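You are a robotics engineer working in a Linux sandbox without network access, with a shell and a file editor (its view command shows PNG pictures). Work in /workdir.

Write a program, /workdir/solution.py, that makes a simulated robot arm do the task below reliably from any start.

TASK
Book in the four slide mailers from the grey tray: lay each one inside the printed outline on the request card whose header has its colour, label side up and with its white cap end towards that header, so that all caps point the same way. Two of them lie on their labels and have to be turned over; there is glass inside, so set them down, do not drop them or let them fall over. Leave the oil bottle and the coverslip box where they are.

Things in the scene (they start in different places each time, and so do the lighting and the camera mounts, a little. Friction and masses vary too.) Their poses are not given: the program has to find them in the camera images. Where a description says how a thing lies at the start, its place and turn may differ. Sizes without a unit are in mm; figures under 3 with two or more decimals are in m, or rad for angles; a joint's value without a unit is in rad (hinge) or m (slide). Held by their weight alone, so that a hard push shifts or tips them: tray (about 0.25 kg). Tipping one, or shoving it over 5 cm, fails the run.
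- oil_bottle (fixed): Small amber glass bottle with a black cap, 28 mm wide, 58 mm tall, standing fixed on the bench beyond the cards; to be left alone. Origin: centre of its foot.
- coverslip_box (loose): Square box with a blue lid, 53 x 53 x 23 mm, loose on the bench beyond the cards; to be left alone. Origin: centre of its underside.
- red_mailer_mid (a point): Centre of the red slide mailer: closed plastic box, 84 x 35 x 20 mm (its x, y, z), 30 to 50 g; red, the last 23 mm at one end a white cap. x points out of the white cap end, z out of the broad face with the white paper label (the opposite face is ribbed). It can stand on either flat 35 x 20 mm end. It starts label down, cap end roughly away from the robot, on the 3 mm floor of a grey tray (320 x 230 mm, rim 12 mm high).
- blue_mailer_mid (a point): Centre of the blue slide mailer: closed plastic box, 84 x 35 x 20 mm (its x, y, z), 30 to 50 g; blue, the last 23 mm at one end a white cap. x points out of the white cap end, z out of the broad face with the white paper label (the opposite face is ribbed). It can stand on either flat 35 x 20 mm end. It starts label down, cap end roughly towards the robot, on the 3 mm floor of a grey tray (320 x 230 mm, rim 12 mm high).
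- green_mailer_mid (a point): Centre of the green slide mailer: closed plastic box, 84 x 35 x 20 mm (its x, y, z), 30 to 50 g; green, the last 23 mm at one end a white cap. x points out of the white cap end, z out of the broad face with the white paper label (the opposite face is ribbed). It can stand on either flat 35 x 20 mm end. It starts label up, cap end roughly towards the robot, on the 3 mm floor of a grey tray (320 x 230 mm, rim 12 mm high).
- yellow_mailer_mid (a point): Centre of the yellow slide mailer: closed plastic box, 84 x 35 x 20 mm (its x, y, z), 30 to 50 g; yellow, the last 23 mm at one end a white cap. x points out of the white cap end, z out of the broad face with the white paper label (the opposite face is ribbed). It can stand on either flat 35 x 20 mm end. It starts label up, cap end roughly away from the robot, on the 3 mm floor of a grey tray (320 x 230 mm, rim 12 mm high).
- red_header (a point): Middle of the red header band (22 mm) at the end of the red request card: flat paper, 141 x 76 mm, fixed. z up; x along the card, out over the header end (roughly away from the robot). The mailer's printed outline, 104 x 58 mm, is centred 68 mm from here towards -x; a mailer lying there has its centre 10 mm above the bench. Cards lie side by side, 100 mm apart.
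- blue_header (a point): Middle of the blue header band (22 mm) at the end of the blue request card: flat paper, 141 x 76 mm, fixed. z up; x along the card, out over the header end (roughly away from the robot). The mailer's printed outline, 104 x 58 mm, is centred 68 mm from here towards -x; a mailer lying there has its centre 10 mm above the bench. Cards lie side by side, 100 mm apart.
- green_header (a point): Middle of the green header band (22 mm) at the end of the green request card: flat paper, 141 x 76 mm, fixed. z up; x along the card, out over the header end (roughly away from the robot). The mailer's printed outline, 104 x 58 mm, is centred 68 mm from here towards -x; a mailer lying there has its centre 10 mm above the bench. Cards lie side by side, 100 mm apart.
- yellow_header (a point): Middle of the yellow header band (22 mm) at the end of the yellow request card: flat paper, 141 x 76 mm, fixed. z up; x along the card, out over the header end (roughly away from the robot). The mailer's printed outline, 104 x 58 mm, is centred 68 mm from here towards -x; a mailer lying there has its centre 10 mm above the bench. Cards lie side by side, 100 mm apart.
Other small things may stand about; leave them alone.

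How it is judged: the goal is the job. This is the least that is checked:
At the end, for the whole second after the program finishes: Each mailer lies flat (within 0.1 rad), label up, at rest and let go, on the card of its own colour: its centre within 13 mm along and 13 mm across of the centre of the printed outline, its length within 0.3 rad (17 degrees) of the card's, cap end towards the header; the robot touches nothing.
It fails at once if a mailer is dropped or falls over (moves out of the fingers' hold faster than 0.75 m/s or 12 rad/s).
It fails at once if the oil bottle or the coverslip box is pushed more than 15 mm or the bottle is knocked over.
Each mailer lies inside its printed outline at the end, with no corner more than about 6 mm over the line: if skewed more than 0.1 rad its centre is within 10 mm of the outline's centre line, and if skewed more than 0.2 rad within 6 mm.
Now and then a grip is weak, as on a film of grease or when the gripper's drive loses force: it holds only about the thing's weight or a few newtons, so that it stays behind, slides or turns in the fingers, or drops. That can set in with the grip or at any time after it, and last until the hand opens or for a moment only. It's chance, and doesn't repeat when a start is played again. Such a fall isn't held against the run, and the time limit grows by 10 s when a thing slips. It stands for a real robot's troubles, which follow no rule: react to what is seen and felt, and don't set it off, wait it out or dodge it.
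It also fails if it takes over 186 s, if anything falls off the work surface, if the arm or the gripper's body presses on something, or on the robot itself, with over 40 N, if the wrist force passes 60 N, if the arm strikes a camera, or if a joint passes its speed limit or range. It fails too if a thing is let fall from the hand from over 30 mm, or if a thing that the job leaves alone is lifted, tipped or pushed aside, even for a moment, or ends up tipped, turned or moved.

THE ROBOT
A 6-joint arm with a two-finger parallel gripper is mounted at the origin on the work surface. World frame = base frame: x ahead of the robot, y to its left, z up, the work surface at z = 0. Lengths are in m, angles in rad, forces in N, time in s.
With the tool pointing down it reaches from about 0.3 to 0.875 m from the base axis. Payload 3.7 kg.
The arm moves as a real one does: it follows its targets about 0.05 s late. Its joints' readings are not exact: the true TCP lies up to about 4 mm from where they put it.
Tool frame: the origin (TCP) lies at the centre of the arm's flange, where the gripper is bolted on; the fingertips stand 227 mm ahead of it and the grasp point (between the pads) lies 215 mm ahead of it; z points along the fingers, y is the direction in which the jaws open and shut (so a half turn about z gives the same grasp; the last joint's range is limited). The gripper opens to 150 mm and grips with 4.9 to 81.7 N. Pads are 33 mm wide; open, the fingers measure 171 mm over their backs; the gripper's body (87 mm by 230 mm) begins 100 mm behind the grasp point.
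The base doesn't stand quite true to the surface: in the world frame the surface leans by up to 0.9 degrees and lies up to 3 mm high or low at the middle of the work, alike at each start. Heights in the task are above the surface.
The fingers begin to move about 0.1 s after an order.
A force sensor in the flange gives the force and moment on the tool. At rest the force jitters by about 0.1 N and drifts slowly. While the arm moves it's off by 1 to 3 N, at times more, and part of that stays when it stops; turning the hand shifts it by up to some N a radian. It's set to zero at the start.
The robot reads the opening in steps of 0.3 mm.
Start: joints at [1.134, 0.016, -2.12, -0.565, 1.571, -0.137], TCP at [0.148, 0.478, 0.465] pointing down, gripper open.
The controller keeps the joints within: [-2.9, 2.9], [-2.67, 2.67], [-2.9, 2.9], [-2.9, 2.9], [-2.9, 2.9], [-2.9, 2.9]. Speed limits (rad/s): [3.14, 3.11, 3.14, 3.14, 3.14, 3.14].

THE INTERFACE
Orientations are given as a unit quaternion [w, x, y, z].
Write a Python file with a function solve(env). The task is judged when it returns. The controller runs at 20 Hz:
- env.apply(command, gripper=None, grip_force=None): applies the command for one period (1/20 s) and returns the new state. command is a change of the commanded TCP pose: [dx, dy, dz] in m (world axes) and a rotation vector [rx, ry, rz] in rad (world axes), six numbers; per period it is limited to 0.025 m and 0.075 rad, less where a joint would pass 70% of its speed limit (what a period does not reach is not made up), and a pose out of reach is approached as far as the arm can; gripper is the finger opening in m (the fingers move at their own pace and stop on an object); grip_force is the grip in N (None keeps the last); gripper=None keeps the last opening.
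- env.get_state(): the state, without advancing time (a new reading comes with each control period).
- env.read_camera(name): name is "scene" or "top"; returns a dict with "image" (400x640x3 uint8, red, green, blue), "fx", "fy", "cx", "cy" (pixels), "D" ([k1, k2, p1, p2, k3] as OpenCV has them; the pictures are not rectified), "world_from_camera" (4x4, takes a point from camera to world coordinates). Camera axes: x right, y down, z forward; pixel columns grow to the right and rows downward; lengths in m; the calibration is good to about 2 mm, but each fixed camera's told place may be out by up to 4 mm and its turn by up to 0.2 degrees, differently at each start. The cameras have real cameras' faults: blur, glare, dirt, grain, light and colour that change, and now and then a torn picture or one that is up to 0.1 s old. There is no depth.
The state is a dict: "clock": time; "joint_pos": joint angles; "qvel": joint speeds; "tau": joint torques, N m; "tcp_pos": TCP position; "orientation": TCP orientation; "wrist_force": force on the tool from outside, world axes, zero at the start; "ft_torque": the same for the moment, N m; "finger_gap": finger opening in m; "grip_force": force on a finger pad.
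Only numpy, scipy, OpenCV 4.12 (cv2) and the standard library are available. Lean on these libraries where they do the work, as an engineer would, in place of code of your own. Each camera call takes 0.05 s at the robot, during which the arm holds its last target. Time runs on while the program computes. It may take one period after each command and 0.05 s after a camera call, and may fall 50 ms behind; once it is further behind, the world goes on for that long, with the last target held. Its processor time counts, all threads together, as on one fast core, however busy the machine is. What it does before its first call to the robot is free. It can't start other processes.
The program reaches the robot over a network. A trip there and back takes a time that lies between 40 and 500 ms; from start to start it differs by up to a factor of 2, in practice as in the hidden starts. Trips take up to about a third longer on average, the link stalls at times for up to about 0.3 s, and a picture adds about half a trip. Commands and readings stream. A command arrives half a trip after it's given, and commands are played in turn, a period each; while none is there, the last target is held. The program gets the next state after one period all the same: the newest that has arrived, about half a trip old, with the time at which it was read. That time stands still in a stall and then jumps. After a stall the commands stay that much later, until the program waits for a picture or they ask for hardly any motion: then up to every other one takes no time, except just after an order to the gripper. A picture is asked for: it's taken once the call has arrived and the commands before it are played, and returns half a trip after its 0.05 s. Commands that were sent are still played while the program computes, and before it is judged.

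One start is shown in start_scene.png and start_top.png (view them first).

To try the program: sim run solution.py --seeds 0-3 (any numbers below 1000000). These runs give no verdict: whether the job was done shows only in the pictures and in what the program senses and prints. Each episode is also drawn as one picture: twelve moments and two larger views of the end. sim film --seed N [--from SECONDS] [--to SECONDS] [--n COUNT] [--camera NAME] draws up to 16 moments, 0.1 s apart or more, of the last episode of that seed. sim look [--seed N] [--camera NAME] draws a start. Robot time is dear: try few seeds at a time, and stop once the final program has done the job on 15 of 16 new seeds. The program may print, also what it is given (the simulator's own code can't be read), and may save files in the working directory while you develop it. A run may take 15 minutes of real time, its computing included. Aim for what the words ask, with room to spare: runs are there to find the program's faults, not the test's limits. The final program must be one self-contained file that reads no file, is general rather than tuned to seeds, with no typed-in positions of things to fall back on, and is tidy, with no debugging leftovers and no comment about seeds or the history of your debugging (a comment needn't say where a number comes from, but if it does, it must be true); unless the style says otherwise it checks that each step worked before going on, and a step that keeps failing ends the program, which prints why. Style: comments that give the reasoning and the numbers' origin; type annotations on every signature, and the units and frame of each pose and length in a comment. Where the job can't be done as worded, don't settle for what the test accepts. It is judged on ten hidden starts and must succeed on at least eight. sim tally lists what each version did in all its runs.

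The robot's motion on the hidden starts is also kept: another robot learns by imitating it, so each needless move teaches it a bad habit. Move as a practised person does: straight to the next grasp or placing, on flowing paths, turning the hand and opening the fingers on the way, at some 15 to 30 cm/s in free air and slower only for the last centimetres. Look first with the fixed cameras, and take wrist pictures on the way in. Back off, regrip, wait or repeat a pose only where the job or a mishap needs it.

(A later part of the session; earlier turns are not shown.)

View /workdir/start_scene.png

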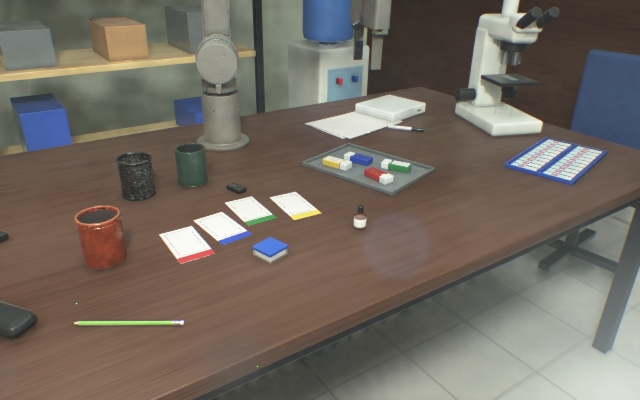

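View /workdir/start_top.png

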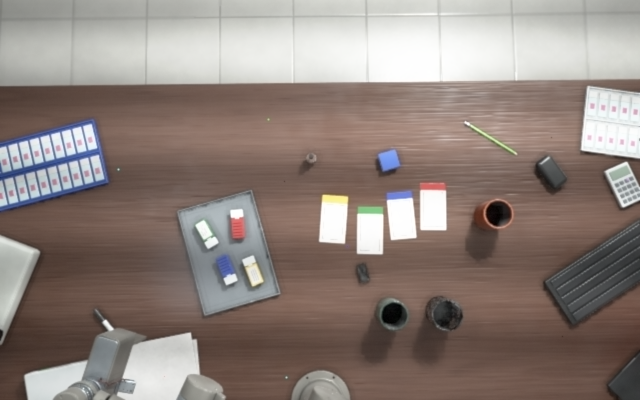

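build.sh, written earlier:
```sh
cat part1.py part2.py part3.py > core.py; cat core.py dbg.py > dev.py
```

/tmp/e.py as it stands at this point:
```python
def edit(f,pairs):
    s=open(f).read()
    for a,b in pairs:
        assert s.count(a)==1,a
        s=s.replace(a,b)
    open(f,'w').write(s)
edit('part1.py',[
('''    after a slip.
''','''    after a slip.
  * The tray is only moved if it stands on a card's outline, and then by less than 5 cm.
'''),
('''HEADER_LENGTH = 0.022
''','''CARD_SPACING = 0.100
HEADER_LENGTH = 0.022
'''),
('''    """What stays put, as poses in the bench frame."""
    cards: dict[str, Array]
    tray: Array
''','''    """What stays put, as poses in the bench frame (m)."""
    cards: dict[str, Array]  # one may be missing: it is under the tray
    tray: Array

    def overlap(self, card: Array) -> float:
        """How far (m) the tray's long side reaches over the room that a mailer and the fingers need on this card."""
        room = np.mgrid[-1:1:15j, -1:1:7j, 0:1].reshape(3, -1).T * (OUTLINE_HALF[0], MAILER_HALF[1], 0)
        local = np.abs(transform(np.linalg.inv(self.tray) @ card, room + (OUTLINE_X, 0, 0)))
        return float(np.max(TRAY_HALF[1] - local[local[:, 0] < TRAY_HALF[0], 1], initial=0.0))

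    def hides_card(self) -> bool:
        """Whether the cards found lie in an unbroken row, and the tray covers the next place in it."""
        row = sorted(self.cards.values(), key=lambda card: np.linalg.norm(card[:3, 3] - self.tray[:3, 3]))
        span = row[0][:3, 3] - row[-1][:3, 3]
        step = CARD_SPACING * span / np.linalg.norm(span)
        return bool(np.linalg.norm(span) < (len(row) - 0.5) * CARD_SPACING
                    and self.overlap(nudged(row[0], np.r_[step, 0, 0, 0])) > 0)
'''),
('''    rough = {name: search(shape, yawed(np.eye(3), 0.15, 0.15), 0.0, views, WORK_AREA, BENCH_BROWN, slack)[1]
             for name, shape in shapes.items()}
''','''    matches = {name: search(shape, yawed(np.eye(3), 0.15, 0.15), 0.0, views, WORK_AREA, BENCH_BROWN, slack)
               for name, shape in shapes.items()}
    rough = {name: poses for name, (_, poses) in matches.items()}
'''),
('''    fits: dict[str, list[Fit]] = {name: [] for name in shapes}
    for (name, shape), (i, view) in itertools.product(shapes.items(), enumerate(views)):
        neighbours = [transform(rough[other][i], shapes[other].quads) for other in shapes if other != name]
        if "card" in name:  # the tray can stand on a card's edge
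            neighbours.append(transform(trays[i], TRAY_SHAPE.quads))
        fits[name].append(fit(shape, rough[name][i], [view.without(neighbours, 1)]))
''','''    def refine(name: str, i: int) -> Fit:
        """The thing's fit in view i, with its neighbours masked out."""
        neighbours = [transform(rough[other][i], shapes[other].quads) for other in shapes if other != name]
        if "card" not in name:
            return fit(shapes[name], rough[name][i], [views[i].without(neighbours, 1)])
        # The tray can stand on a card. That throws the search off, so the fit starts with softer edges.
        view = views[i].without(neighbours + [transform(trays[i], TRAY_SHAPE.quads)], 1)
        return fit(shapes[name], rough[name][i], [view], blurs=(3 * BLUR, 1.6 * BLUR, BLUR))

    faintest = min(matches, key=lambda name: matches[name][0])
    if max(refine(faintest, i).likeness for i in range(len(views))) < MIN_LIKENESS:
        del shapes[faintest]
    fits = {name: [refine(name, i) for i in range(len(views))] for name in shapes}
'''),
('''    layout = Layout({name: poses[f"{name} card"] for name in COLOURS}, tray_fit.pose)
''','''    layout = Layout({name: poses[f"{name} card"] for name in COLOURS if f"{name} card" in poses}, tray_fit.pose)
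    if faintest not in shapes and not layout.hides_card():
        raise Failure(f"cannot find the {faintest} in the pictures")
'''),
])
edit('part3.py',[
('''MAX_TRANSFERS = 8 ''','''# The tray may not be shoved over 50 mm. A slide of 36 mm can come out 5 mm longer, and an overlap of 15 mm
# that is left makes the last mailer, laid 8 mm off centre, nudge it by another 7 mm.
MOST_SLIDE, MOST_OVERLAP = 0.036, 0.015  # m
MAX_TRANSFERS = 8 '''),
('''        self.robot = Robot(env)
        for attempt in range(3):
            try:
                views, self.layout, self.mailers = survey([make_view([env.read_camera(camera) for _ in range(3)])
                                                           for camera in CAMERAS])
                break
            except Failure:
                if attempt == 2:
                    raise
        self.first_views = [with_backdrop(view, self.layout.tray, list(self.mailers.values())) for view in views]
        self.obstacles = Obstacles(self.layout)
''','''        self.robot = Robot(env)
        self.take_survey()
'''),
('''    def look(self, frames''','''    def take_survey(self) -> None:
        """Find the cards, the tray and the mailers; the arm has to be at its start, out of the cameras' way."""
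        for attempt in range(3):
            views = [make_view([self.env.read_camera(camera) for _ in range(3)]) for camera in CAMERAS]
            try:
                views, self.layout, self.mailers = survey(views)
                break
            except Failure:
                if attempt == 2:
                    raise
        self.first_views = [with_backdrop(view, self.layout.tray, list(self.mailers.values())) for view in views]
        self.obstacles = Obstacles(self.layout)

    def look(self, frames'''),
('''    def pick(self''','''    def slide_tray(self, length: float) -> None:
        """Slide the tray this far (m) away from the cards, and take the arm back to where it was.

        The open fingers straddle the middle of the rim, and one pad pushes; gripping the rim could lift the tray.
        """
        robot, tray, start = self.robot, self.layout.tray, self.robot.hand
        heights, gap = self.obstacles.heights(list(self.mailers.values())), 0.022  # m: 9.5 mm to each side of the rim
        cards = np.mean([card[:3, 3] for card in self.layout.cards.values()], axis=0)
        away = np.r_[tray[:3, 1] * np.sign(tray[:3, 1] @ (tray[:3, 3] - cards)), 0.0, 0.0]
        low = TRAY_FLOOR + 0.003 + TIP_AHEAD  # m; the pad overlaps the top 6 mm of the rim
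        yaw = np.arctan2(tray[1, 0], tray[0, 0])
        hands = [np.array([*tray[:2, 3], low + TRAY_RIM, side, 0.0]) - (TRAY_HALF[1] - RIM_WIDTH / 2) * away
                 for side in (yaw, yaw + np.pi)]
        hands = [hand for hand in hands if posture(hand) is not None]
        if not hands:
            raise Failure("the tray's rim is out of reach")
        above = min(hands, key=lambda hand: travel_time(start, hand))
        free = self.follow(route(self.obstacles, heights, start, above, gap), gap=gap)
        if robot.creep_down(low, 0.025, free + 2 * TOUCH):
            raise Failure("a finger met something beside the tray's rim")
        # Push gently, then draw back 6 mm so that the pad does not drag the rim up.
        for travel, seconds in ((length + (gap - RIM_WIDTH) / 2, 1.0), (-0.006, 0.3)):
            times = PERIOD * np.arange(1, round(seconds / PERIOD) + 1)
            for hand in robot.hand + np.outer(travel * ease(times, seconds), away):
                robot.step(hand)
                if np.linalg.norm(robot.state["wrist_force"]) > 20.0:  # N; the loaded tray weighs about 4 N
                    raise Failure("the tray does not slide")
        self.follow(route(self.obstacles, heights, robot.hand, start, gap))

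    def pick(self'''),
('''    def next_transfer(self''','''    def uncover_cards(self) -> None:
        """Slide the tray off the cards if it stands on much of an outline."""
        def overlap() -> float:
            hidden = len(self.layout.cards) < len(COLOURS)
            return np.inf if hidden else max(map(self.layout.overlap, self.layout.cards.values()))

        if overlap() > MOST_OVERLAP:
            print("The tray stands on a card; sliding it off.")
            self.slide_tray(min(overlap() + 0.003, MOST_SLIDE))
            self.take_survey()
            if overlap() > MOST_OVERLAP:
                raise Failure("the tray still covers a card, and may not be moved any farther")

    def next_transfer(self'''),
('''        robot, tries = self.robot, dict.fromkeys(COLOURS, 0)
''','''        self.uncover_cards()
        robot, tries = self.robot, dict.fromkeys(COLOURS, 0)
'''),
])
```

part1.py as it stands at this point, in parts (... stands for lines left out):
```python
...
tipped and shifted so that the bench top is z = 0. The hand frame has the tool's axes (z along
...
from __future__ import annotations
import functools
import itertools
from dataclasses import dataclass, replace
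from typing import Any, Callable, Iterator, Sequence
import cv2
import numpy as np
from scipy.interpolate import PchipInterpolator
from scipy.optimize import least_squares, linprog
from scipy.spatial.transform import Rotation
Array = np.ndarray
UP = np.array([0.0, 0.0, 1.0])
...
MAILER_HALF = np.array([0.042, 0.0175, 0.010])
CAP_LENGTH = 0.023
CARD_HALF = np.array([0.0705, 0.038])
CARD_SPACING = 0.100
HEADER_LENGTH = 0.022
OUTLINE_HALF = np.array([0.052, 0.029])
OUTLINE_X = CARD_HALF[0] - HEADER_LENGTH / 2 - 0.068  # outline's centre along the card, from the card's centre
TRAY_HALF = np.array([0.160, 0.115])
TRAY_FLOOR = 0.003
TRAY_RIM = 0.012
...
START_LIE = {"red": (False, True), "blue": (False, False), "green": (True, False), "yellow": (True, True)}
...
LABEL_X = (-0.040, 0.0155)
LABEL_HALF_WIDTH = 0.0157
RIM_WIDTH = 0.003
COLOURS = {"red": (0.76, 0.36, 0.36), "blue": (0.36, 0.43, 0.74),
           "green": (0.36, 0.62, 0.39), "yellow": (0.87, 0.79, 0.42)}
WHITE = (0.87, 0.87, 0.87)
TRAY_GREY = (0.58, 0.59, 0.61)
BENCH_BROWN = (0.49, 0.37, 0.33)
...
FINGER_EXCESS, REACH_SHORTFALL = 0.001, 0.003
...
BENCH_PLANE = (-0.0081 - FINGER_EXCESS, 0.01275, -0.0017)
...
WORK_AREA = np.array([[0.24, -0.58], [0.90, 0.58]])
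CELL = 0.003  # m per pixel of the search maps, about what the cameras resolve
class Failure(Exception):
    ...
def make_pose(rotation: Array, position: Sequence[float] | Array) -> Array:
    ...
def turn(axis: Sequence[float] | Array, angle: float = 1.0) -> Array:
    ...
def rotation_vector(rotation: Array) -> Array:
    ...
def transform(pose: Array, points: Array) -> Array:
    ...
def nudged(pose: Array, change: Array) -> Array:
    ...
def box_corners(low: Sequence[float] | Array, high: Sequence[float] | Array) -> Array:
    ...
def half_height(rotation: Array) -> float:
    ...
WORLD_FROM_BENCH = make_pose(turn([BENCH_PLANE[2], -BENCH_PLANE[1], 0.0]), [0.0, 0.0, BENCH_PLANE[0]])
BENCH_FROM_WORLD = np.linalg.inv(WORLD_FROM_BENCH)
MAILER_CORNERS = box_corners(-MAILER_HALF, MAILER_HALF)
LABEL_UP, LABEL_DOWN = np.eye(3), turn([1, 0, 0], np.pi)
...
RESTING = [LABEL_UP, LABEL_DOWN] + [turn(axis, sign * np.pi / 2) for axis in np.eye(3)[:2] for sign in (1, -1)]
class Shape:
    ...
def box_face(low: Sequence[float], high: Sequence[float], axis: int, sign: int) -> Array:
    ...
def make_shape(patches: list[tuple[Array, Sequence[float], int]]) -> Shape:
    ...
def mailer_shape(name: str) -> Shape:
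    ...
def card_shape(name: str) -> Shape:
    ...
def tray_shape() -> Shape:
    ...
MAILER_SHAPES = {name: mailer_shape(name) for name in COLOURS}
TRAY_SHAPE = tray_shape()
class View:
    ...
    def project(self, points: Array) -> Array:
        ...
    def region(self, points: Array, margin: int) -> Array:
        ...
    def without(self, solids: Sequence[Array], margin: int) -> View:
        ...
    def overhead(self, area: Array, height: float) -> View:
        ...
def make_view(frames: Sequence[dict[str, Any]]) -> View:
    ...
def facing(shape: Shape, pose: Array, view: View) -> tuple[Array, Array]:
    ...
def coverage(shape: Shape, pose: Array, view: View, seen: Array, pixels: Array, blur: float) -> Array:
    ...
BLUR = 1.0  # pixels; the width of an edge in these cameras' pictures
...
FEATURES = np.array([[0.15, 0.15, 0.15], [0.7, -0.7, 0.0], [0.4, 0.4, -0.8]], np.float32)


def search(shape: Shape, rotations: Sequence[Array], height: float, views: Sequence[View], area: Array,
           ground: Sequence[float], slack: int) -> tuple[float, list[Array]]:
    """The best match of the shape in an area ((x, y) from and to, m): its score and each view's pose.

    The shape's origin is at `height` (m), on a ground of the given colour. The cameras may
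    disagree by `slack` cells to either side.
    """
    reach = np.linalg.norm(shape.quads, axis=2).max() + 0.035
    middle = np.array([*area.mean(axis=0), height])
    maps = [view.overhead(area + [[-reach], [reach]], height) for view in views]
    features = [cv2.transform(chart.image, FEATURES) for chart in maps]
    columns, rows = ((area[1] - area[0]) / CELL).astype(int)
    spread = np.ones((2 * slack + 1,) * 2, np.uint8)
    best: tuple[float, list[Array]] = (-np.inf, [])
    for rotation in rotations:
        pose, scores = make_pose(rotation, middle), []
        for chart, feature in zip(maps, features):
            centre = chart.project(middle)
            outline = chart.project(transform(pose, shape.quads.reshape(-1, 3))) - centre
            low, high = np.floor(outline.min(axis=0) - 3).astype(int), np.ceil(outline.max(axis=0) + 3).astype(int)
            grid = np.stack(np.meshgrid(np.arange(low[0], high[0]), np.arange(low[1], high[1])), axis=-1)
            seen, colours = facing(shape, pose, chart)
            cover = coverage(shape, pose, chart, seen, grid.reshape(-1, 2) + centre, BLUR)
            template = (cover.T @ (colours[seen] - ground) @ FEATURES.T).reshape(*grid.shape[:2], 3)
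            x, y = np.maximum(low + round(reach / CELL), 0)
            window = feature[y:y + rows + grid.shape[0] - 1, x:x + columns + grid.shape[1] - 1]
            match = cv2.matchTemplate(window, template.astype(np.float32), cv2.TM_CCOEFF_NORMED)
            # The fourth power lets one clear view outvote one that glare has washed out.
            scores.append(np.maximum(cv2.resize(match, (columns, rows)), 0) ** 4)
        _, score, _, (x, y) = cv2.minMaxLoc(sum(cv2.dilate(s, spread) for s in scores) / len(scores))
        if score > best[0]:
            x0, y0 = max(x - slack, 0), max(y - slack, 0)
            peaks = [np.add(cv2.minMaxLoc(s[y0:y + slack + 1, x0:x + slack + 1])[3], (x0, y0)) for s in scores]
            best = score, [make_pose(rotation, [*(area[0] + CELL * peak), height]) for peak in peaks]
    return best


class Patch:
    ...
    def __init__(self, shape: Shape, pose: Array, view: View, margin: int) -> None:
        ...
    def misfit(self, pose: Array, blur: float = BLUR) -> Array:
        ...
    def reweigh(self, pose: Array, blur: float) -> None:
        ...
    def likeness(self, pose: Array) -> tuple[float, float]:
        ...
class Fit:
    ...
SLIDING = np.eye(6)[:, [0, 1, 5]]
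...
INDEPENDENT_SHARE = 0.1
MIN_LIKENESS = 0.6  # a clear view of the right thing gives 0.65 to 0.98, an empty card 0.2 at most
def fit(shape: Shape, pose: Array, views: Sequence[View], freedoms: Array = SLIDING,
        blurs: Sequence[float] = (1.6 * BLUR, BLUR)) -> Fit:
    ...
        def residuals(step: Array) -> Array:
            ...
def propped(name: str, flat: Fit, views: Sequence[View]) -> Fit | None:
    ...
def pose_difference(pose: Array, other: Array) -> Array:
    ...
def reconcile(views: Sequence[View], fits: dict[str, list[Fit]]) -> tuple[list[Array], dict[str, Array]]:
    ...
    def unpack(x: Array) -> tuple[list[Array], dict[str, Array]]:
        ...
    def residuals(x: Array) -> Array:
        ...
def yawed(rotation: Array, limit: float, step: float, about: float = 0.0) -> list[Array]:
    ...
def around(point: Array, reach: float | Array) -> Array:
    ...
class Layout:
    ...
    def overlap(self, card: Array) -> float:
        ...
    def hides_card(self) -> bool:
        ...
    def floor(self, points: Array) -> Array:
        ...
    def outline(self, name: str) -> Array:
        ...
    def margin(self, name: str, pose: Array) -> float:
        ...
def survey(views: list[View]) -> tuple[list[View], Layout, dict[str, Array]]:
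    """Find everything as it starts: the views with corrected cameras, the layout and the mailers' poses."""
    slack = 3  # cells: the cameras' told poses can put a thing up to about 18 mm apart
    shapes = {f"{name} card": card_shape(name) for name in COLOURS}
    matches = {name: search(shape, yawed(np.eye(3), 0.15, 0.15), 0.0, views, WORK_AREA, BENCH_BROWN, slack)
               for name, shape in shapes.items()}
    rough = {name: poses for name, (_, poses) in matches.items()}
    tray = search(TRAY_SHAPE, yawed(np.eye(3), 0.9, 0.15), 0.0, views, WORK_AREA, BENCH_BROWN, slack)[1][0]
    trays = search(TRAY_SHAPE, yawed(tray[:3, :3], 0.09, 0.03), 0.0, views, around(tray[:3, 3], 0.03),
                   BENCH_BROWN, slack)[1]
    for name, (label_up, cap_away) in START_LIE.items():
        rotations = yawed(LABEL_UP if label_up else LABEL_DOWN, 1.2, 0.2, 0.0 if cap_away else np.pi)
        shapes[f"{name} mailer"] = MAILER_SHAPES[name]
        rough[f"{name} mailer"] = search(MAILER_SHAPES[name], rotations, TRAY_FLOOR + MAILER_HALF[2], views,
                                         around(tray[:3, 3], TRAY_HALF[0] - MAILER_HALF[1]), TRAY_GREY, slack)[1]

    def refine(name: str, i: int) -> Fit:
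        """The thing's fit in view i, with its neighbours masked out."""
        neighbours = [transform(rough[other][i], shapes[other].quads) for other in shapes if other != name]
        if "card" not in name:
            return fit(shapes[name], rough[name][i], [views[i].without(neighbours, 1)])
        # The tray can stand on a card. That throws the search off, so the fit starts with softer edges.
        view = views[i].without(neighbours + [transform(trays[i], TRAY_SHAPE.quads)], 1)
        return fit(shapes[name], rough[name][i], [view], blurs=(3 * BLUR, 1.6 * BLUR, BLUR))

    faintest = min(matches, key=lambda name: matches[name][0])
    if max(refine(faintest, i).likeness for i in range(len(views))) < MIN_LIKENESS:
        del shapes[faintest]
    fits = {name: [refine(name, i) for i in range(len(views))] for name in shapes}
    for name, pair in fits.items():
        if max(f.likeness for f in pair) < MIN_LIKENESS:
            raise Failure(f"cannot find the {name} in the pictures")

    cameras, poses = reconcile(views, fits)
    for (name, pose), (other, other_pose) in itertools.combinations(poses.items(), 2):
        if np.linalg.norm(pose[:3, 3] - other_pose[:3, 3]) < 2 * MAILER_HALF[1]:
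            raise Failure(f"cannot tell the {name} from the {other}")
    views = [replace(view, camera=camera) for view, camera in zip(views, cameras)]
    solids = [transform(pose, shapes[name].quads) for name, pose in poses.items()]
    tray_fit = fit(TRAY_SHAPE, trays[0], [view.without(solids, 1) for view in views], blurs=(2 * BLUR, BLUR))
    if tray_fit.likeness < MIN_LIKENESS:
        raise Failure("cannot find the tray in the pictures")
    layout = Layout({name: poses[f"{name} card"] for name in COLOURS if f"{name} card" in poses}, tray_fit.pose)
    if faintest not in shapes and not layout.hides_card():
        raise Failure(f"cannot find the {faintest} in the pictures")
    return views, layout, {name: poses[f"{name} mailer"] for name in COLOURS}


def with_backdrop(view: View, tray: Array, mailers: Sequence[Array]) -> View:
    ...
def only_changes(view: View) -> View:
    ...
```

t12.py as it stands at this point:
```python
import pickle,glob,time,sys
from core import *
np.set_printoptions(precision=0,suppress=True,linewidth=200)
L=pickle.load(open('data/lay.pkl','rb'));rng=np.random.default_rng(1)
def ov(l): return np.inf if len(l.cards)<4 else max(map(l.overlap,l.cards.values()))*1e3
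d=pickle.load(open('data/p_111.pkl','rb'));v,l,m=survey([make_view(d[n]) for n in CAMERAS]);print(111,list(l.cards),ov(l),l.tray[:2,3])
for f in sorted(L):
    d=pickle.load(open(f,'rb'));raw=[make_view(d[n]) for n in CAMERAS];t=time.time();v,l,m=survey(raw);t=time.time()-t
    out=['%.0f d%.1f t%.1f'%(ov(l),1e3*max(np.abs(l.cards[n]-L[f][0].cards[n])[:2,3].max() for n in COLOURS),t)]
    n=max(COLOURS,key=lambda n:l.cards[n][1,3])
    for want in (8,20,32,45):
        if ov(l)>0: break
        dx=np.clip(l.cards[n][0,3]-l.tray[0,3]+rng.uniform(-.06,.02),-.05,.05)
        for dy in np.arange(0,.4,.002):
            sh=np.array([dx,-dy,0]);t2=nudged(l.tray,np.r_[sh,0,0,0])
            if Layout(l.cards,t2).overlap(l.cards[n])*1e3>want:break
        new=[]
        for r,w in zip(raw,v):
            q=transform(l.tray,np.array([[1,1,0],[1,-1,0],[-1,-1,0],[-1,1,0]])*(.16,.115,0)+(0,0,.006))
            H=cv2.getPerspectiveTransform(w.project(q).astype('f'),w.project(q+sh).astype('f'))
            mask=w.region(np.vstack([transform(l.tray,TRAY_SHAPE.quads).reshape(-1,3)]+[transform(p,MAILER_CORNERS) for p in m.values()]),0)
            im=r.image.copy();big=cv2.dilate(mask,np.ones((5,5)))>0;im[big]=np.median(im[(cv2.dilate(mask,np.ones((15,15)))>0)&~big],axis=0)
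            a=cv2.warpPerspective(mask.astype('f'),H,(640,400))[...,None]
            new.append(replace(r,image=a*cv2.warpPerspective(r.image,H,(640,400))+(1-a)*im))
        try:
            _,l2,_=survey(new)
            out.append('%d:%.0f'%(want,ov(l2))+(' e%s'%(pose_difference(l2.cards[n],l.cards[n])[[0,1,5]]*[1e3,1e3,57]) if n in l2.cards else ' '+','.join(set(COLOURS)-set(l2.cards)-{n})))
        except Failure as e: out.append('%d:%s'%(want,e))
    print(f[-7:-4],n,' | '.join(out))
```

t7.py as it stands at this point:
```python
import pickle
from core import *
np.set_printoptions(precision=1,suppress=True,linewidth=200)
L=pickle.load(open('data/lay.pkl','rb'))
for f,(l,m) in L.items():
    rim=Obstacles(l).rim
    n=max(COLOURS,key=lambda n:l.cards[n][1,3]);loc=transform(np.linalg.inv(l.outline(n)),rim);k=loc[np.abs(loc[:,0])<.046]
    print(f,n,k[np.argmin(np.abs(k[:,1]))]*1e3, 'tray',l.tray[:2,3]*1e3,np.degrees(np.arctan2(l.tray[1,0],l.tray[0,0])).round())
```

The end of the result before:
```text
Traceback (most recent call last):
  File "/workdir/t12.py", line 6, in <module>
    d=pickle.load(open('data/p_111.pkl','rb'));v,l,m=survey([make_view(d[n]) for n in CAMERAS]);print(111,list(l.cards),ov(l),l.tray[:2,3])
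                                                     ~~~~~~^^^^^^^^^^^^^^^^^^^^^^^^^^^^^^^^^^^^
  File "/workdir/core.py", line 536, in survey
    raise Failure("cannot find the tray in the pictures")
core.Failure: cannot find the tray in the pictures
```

```bash
cd /workdir; export OMP_NUM_THREADS=1 OPENBLAS_NUM_THREADS=1; cat > t13.py <<'EOF'
import pickle,glob,core
from core import *
np.set_printoptions(precision=2,suppress=True,linewidth=200)
_f=core.fit
def f2(shape,pose,views,*a,**k):
    r=_f(shape,pose,views,*a,**k)
    if shape is TRAY_SHAPE: print('tray %.2f'%r.likeness,[np.array(Patch(shape,r.pose,v,3).likeness(r.pose)) for v in views],r.pose[:2,3]*1e3,pose_difference(r.pose,pose)[[0,1,5]]*[1e3,1e3,57]);global LAST;LAST=r,views
    return r
core.fit=f2
for f in sorted(glob.glob('data/p_*')):
    d=pickle.load(open(f,'rb'));print(f,end=' ')
    try: survey([make_view(d[n]) for n in CAMERAS])
    except Failure as e: print(e)
r,views=LAST;o=[]
for v in views:
    im=cv2.resize((v.image*200*(.5+.5*v.free[...,None])).clip(0,255).astype('uint8')[100:330,120:560,::-1],None,fx=3,fy=3)
    for p in v.project(transform(r.pose,TRAY_SHAPE.quads[0])): cv2.circle(im,tuple(((p-(120,100)+.5)*3).astype(int)),2,(0,255,0),-1)
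    o.append(im)
cv2.imwrite('data/m.png',np.vstack(o))
EOF
python t13.py
```

View /workdir/data/m.png

```text
data/p_000.pkl tray 0.86 [array([0.87, 8.98]), array([0.84, 9.03])] [549.27 266.11] [-2.73 -2.89 -0.09]
data/p_001.pkl tray 0.78 [array([0.8, 7.9]), array([0.77, 7.94])] [495.57  96.76] [  0.57 -10.24  -0.64]
data/p_002.pkl tray 0.82 [array([0.79, 8.77]), array([ 0.84, 10.37])] [516.3  308.31] [-5.7   0.31 -4.49]
data/p_003.pkl tray 0.86 [array([0.84, 8.78]), array([ 0.88, 11.68])] [623.61 135.97] [-0.39 -1.03  4.18]
data/p_004.pkl tray 0.82 [array([0.81, 8.88]), array([ 0.82, 10.23])] [539.81 164.97] [-3.19 -2.03 -1.08]
data/p_005.pkl tray 0.82 [array([0.86, 7.97]), array([ 0.78, 10.58])] [542.61 309.94] [-0.39 -4.06 -1.44]
data/p_006.pkl tray 0.78 [array([0.8 , 9.74]), array([0.75, 9.92])] [533.22 204.93] [-0.78 -1.07 -1.55]
data/p_007.pkl tray 0.87 [array([0.86, 9.55]), array([0.89, 8.86])] [532.61 169.24] [-1.39 -0.76  0.18]
data/p_008.pkl tray 0.88 [array([ 0.89, 12.49]), array([ 0.86, 11.38])] [594.13 149.47] [ 0.13  0.47 -1.41]
data/p_009.pkl tray 0.83 [array([0.91, 7.84]), array([ 0.77, 10.52])] [505.46 246.43] [-4.54 -4.57  0.89]
data/p_010.pkl tray 0.82 [array([0.83, 8.97]), array([0.82, 8.92])] [522.16 282.46] [ 0.16 -1.54  0.55]
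data/p_011.pkl tray 0.78 [array([0.68, 5.58]), array([ 0.84, 10.05])] [418.97 280.84] [-4.03 -3.16 -2.42]
data/p_012.pkl tray 0.85 [array([0.83, 8.59]), array([0.87, 7.24])] [588.46 244.5 ] [ 0.46 -0.5   2.3 ]
data/p_013.pkl tray 0.85 [array([0.81, 7.79]), array([ 0.88, 10.7 ])] [579.23 251.36] [-5.77 -2.64  0.62]
data/p_014.pkl tray 0.90 [array([0.88, 8.36]), array([0.93, 9.01])] [480.68 290.8 ] [ 0.68 -2.2  -3.6 ]
data/p_015.pkl tray 0.91 [array([0.9 , 8.84]), array([0.92, 7.22])] [490.19 151.7 ] [ 1.19 -6.3  -0.3 ]
data/p_016.pkl tray 0.88 [array([0.88, 8.94]), array([0.9 , 7.69])] [519.66 152.38] [ 3.66  0.38 -5.61]
data/p_017.pkl tray 0.85 [array([0.88, 7.99]), array([0.82, 8.39])] [577.39 193.03] [ 1.39 -3.97  0.55]
data/p_018.pkl tray 0.82 [array([0.87, 7.58]), array([0.78, 9.82])] [512.67 170.24] [-0.33 -2.76  0.28]
data/p_019.pkl tray 0.83 [array([0.8 , 7.84]), array([0.84, 8.68])] [558.21 135.97] [ 3.21 -7.03  0.25]
data/p_020.pkl tray 0.77 [array([0.73, 9.4 ]), array([ 0.8 , 10.01])] [479.61 154.9 ] [-0.39 -0.1  -4.94]
data/p_021.pkl tray 0.86 [array([0.88, 8.45]), array([0.85, 7.08])] [589.08 163.09] [-4.92 -3.91 -1.68]
data/p_022.pkl tray 0.80 [array([0.71, 8.46]), array([ 0.88, 11.08])] [569.32 186.81] [-0.68  1.81 -9.56]
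data/p_023.pkl tray 0.90 [array([0.88, 7.99]), array([0.92, 9.06])] [525.18 142.  ] [-2.82 -7.    0.08]
data/p_111.pkl tray 0.57 [array([ 0.46, 11.65]), array([ 0.75, 11.3 ])] [522.44  76.6 ] [3.44 5.6  4.25]
cannot find the tray in the pictures
```

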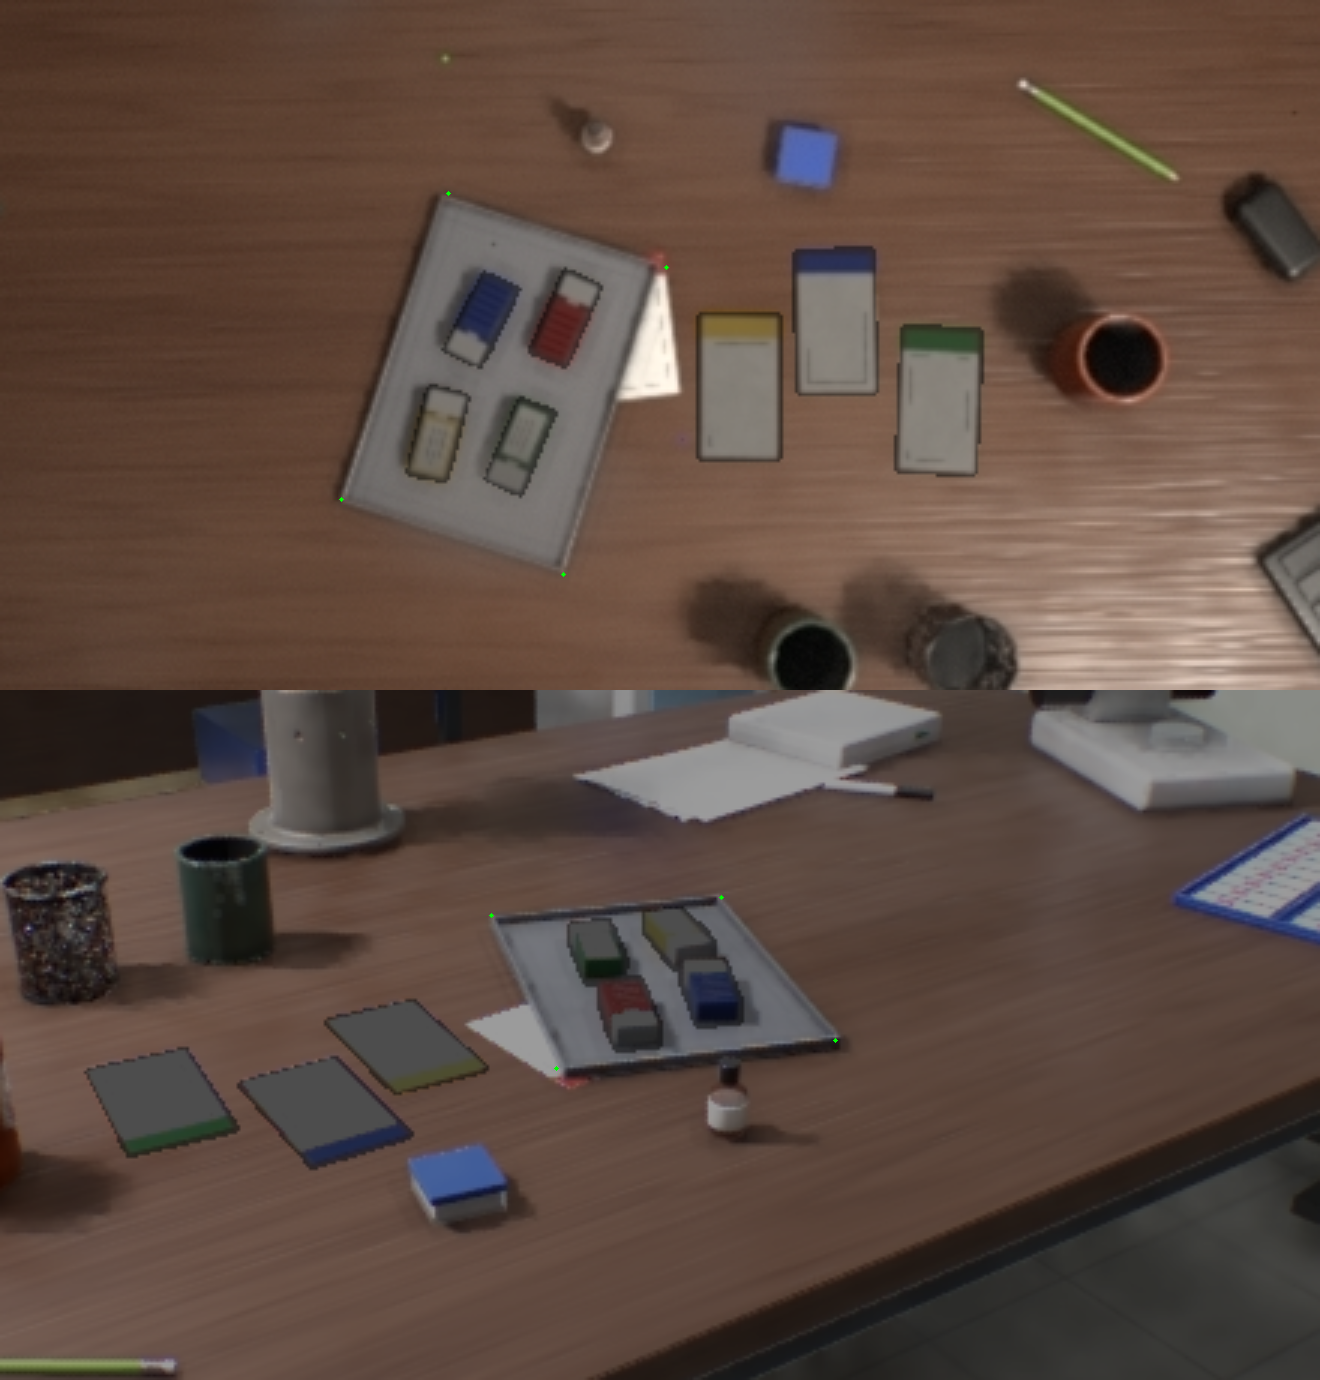

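```bash
cd /workdir; export OMP_NUM_THREADS=1 OPENBLAS_NUM_THREADS=1; cat > /tmp/e.py <<'EOF'
def edit(f,pairs):
    s=open(f).read()
    for a,b in pairs:
        assert s.count(a)==1,a
        s=s.replace(a,b)
    open(f,'w').write(s)
edit('part1.py',[
('''    def hides_card(self) -> bool:
        """Whether the cards found lie in an unbroken row, and the tray covers the next place in it."""
        row = sorted(self.cards.values(), key=lambda card: np.linalg.norm(card[:3, 3] - self.tray[:3, 3]))
        span = row[0][:3, 3] - row[-1][:3, 3]
        step = CARD_SPACING * span / np.linalg.norm(span)
        return bool(np.linalg.norm(span) < (len(row) - 0.5) * CARD_SPACING
                    and self.overlap(nudged(row[0], np.r_[step, 0, 0, 0])) > 0)
''','''    def covered_place(self) -> Array | None:
        """Pose of the next place in the row of cards, if the row is unbroken and the tray reaches onto that place."""
        row = sorted(self.cards.values(), key=lambda card: np.linalg.norm(card[:3, 3] - self.tray[:3, 3]))
        span = (row[0] - row[-1])[1, 3]
        place = make_pose(np.eye(3), [np.mean(row, axis=0)[0, 3], row[0][1, 3] + np.copysign(CARD_SPACING, span), 0])
        return place if abs(span) < (len(row) - 0.5) * CARD_SPACING and self.overlap(place) > 0 else None
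'''),
('''    def refine(name''','''    for i, view in enumerate(views):
        solids = [transform(rough[name][i], shape.quads) for name, shape in shapes.items()]
        trays[i] = fit(TRAY_SHAPE, trays[i], [view.without(solids, 1)], blurs=(4 * BLUR, 2 * BLUR)).pose

    def refine(name'''),
('''    tray_fit = fit(TRAY_SHAPE, trays[0],''','''    cards = {name: poses[f"{name} card"] for name in COLOURS if f"{name} card" in poses}
    if faintest not in shapes:
        place = Layout(cards, trays[0]).covered_place()
        if place is None:
            raise Failure(f"cannot find the {faintest} in the pictures")
        half = CARD_HALF + (0.035, 0.015)  # m; the cards in the pictures lie up to about this far out of line
        solids.append(transform(place, box_corners((*-half, 0), (*half, 0))))
    tray_fit = fit(TRAY_SHAPE, trays[0],'''),
('''    layout = Layout({name: poses[f"{name} card"] for name in COLOURS if f"{name} card" in poses}, tray_fit.pose)
    if faintest not in shapes and not layout.hides_card():
        raise Failure(f"cannot find the {faintest} in the pictures")
    return views, layout,''','''    return views, Layout(cards, tray_fit.pose),'''),
])
EOF
python /tmp/e.py; sh build.sh; python t12.py
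```

```text
111 ['blue', 'green', 'yellow'] inf [1. 0.]
000 yellow 0 d0.3 t1.7 | 8:inf  | 20:inf  | 32:inf  | 45:inf 
001 red 0 d0.5 t1.8 | 8:cannot find the red card in the pictures | 20:inf  | 32:inf  | 45:inf 
002 red 0 d0.4 t1.7 | 8:inf  | 20:inf  | 32:inf  | 45:inf 
003 blue 0 d0.4 t1.9 | 8:inf  | 20:inf  | 32:inf  | 45:inf 
004 yellow 0 d0.7 t1.8 | 8:cannot find the tray in the pictures | 20:inf  | 32:cannot find the tray in the pictures | 45:cannot find the tray in the pictures
005 blue 0 d0.5 t1.8 | 8:4 e[ 0. -2.  0.] | 20:inf  | 32:inf  | 45:inf 
006 blue 0 d0.4 t1.8 | 8:8 e[ 2. -1.  0.] | 20:cannot find the tray in the pictures | 32:inf  | 45:inf 
007 red 0 d0.4 t1.7 | 8:7 e[-0. -2. -1.] | 20:inf  | 32:inf  | 45:inf 
008 blue 0 d0.4 t1.8 | 8:inf  | 20:inf  | 32:inf  | 45:inf 
009 red 0 d0.9 t1.8 | 8:cannot find the red card in the pictures | 20:inf  | 32:inf  | 45:inf 
010 blue 0 d0.5 t1.8 | 8:8 e[ 1. -2. -0.] | 20:inf  | 32:inf  | 45:inf 
011 yellow 0 d0.6 t1.7 | 8:inf  | 20:inf  | 32:inf  | 45:inf 
012 yellow 0 d0.8 t1.8 | 8:cannot find the yellow card in the pictures | 20:inf  | 32:inf  | 45:inf 
013 red 0 d0.5 t1.8 | 8:cannot find the red card in the pictures | 20:cannot find the red card in the pictures | 32:inf  | 45:inf 
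014 yellow 0 d0.4 t1.8 | 8:inf  | 20:inf  | 32:inf  | 45:inf 
015 yellow 0 d0.5 t1.8 | 8:inf  | 20:inf  | 32:inf  | 45:inf 
016 green 0 d0.9 t1.7 | 8:inf  | 20:inf  | 32:inf  | 45:inf 
017 red 0 d0.6 t1.8 | 8:cannot find the red card in the pictures | 20:inf  | 32:inf  | 45:inf 
018 yellow 0 d1.3 t1.8 | 8:cannot find the yellow card in the pictures | 20:inf  | 32:inf  | 45:inf 
019 red 12 d0.3 t1.7
020 green 0 d0.7 t1.8 | 8:cannot find the tray in the pictures | 20:cannot find the tray in the pictures | 32:inf  | 45:inf 
021 red 0 d0.3 t1.7 | 8:inf  | 20:inf  | 32:inf  | 45:inf 
022 red 0 d0.3 t1.8 | 8:cannot find the tray in the pictures | 20:cannot find the tray in the pictures | 32:inf  | 45:inf 
023 green 0 d0.4 t1.7 | 8:7 e[ 0. -1. -1.] | 20:inf  | 32:inf  | 45:inf
```

```bash
cd /workdir; export OMP_NUM_THREADS=1 OPENBLAS_NUM_THREADS=1; python - <<'EOF'
s=open('t12.py').read()
s=s.replace("        try:\n","        SYN.append((f[-7:-4],want,n,new,Layout(l.cards,t2)))\n        try:\n").replace("for f in sorted(L):","SYN=[]\nfor f in sorted(L):")
s=s[:s.index("        try:\n")]+"pickle.dump(SYN,open('/tmp/syn.pkl','wb'))\n"
s=s.replace("(8,20,32,45)","(1,8,20,32,45)").replace("def ov(l): return np.inf if len(l.cards)<4 else","def ov(l): return 0 if 0 else")
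open('mksyn.py','w').write(s)
EOF
python mksyn.py; cat > t14.py <<'EOF'
import pickle,time
from core import *
np.set_printoptions(precision=0,suppress=True,linewidth=200)
S=pickle.load(open('/tmp/syn.pkl','rb'));o=[]
for f,want,n,views,l in S:
    t=search(TRAY_SHAPE, yawed(np.eye(3), 0.9, 0.15), 0.0, views, WORK_AREA, BENCH_BROWN, 3)[1][0]
    e=pose_difference(t,l.tray)[[0,1,5]]*[1e3,1e3,57]
    if np.abs(e).max()>11:
        print(f,want,e)
        if len(o)<6:
            r=[]
            for v in views:
                im=(v.image*200).clip(0,255).astype('uint8')[...,::-1].copy();cv2.polylines(im,[v.project(transform(t,TRAY_SHAPE.quads[0])).astype('int32')],True,(0,255,0));r.append(im[120:330,150:550])
            o.append(np.hstack(r))
cv2.imwrite('data/m.png',np.vstack(o))
EOF
python t14.py
```

View /workdir/data/m.png

```text
111 ['blue', 'green', 'yellow'] 0.0 [1. 0.]
001 8 [12. -5. 19.]
003 1 [  8. -24.  20.]
003 8 [  5. -19.  20.]
003 20 [  5. -10.  20.]
008 1 [ 17. -24.  37.]
008 8 [ 17. -21.  37.]
008 20 [  5. -12.  12.]
011 45 [12. 11.  3.]
016 8 [ -8. -16. -18.]
016 20 [ 4. -9. 16.]
020 1 [ 30. -38.  41.]
020 8 [ -5. -12. -19.]
020 20 [ 25. -32.  41.]
022 1 [13. -8. 25.]
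022 8 [13. -3. 25.]
022 20 [10. -6. 16.]
```

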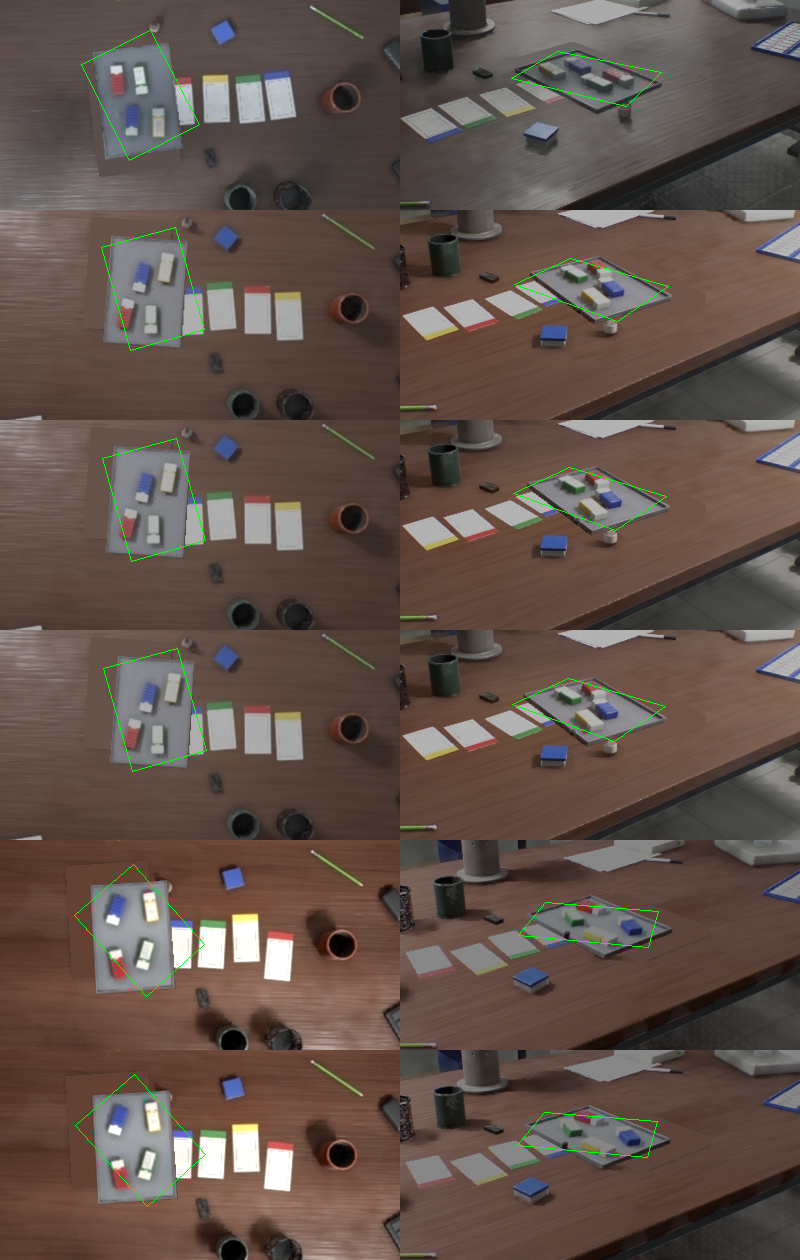

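```bash
cd /workdir; export OMP_NUM_THREADS=1 OPENBLAS_NUM_THREADS=1; cat > /tmp/e.py <<'EOF'
s=open('part1.py').read()
def rep(a,b):
    global s
    assert s.count(a)==1,a
    s=s.replace(a,b)
rep("ground: Sequence[float], slack: int) ->","ground: Sequence[float], slack: int, border: int = 3) ->")
rep("""on a ground of the given colour. The cameras may
    disagree by `slack` cells to either side.""","""on a ground of the given colour, of which `border`
    cells are matched with it. The cameras may disagree by `slack` cells to either side.""")
rep(".max() + 0.035\n",".max() + 0.026 + border * CELL  # m, with room for perspective\n")
rep("            low, high = np.floor(outline.min(axis=0) - 3).astype(int), np.ceil(outline.max(axis=0) + 3).astype(int)\n",
"            low = np.floor(outline.min(axis=0)).astype(int) - border\n            high = np.ceil(outline.max(axis=0)).astype(int) + border\n")
open('part1.py','w').write(s)
EOF
python /tmp/e.py; sh build.sh; cat > t14.py <<'EOF'
import pickle,time,glob
from core import *
from multiprocessing import Pool
cv2.setNumThreads(1)
np.set_printoptions(precision=0,suppress=True,linewidth=200)
S=pickle.load(open('/tmp/syn.pkl','rb'));L=pickle.load(open('data/lay.pkl','rb'))
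S=[s for s in S if s[1] in (1,20,45)]+[(f[-7:-4],-1,'',[make_view(pickle.load(open(f,'rb'))[n]) for n in CAMERAS],l) for f,(l,m) in L.items()]
def one(i):
    f,want,n,views,l=S[i];out=[]
    M={c:search(card_shape(c), yawed(np.eye(3), 0.15, 0.15), 0.0, views, WORK_AREA, BENCH_BROWN, 3) for c in COLOURS}
    top=sorted(M,key=lambda c:-M[c][0])[:3]
    for paint in (0,1,2):
        vs=views
        if paint:
            vs=[]
            for k,v in enumerate(views):
                c=np.array([transform(M[q][1][k],card_shape(q).quads) for q in top])
                if paint==2: c=np.array([c+(0,.1,0),c-(0,.1,0)])
                im=v.image.copy();im[v.region(c,2)>0]=(np.add(TRAY_GREY,BENCH_BROWN)/2 if paint==2 else BENCH_BROWN);vs.append(replace(v,image=im))
        for b in (3,10,18):
            t=search(TRAY_SHAPE, yawed(np.eye(3), 0.9, 0.15), 0.0, vs, WORK_AREA, BENCH_BROWN, 3,b)[1][0]
            t=search(TRAY_SHAPE, yawed(t[:3,:3], 0.09, 0.03), 0.0, vs, around(t[:3,3],.03), BENCH_BROWN, 3,b)[1]
            out.append(max(np.linalg.norm(transform(x,TRAY_SHAPE.quads[0])-transform(l.tray,TRAY_SHAPE.quads[0]),axis=1).max() for x in t)*1e3)
    return out
R=np.array(Pool(8).map(one,range(len(S))))
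for w in (-1,1,20,45):
    r=R[[s[1]==w for s in S]];print(w,'median',np.median(r,0),'max',r.max(0))
EOF
time python t14.py
```

```text
-1 median [13. 11.  9. 13. 10.  9. 15. 12. 11.] max [ 38.  19.  24.  38. 182.  24.  44.  28.  19.]
1 median [12. 11. 12. 12. 12. 12. 14. 11. 11.] max [185.  75.  22. 199. 226. 132. 107.  90.  22.]
20 median [13. 12. 12. 13. 19. 11. 14. 12.  9.] max [172.  32.  22. 163. 142.  22. 109.  38.  23.]
45 median [13. 11. 15. 16. 12. 11. 14. 11. 12.] max [ 28.  23.  44.  32.  23.  26. 557.  26.  23.]

real	2m23.008s
user	9m1.967s
sys	0m12.978s
```

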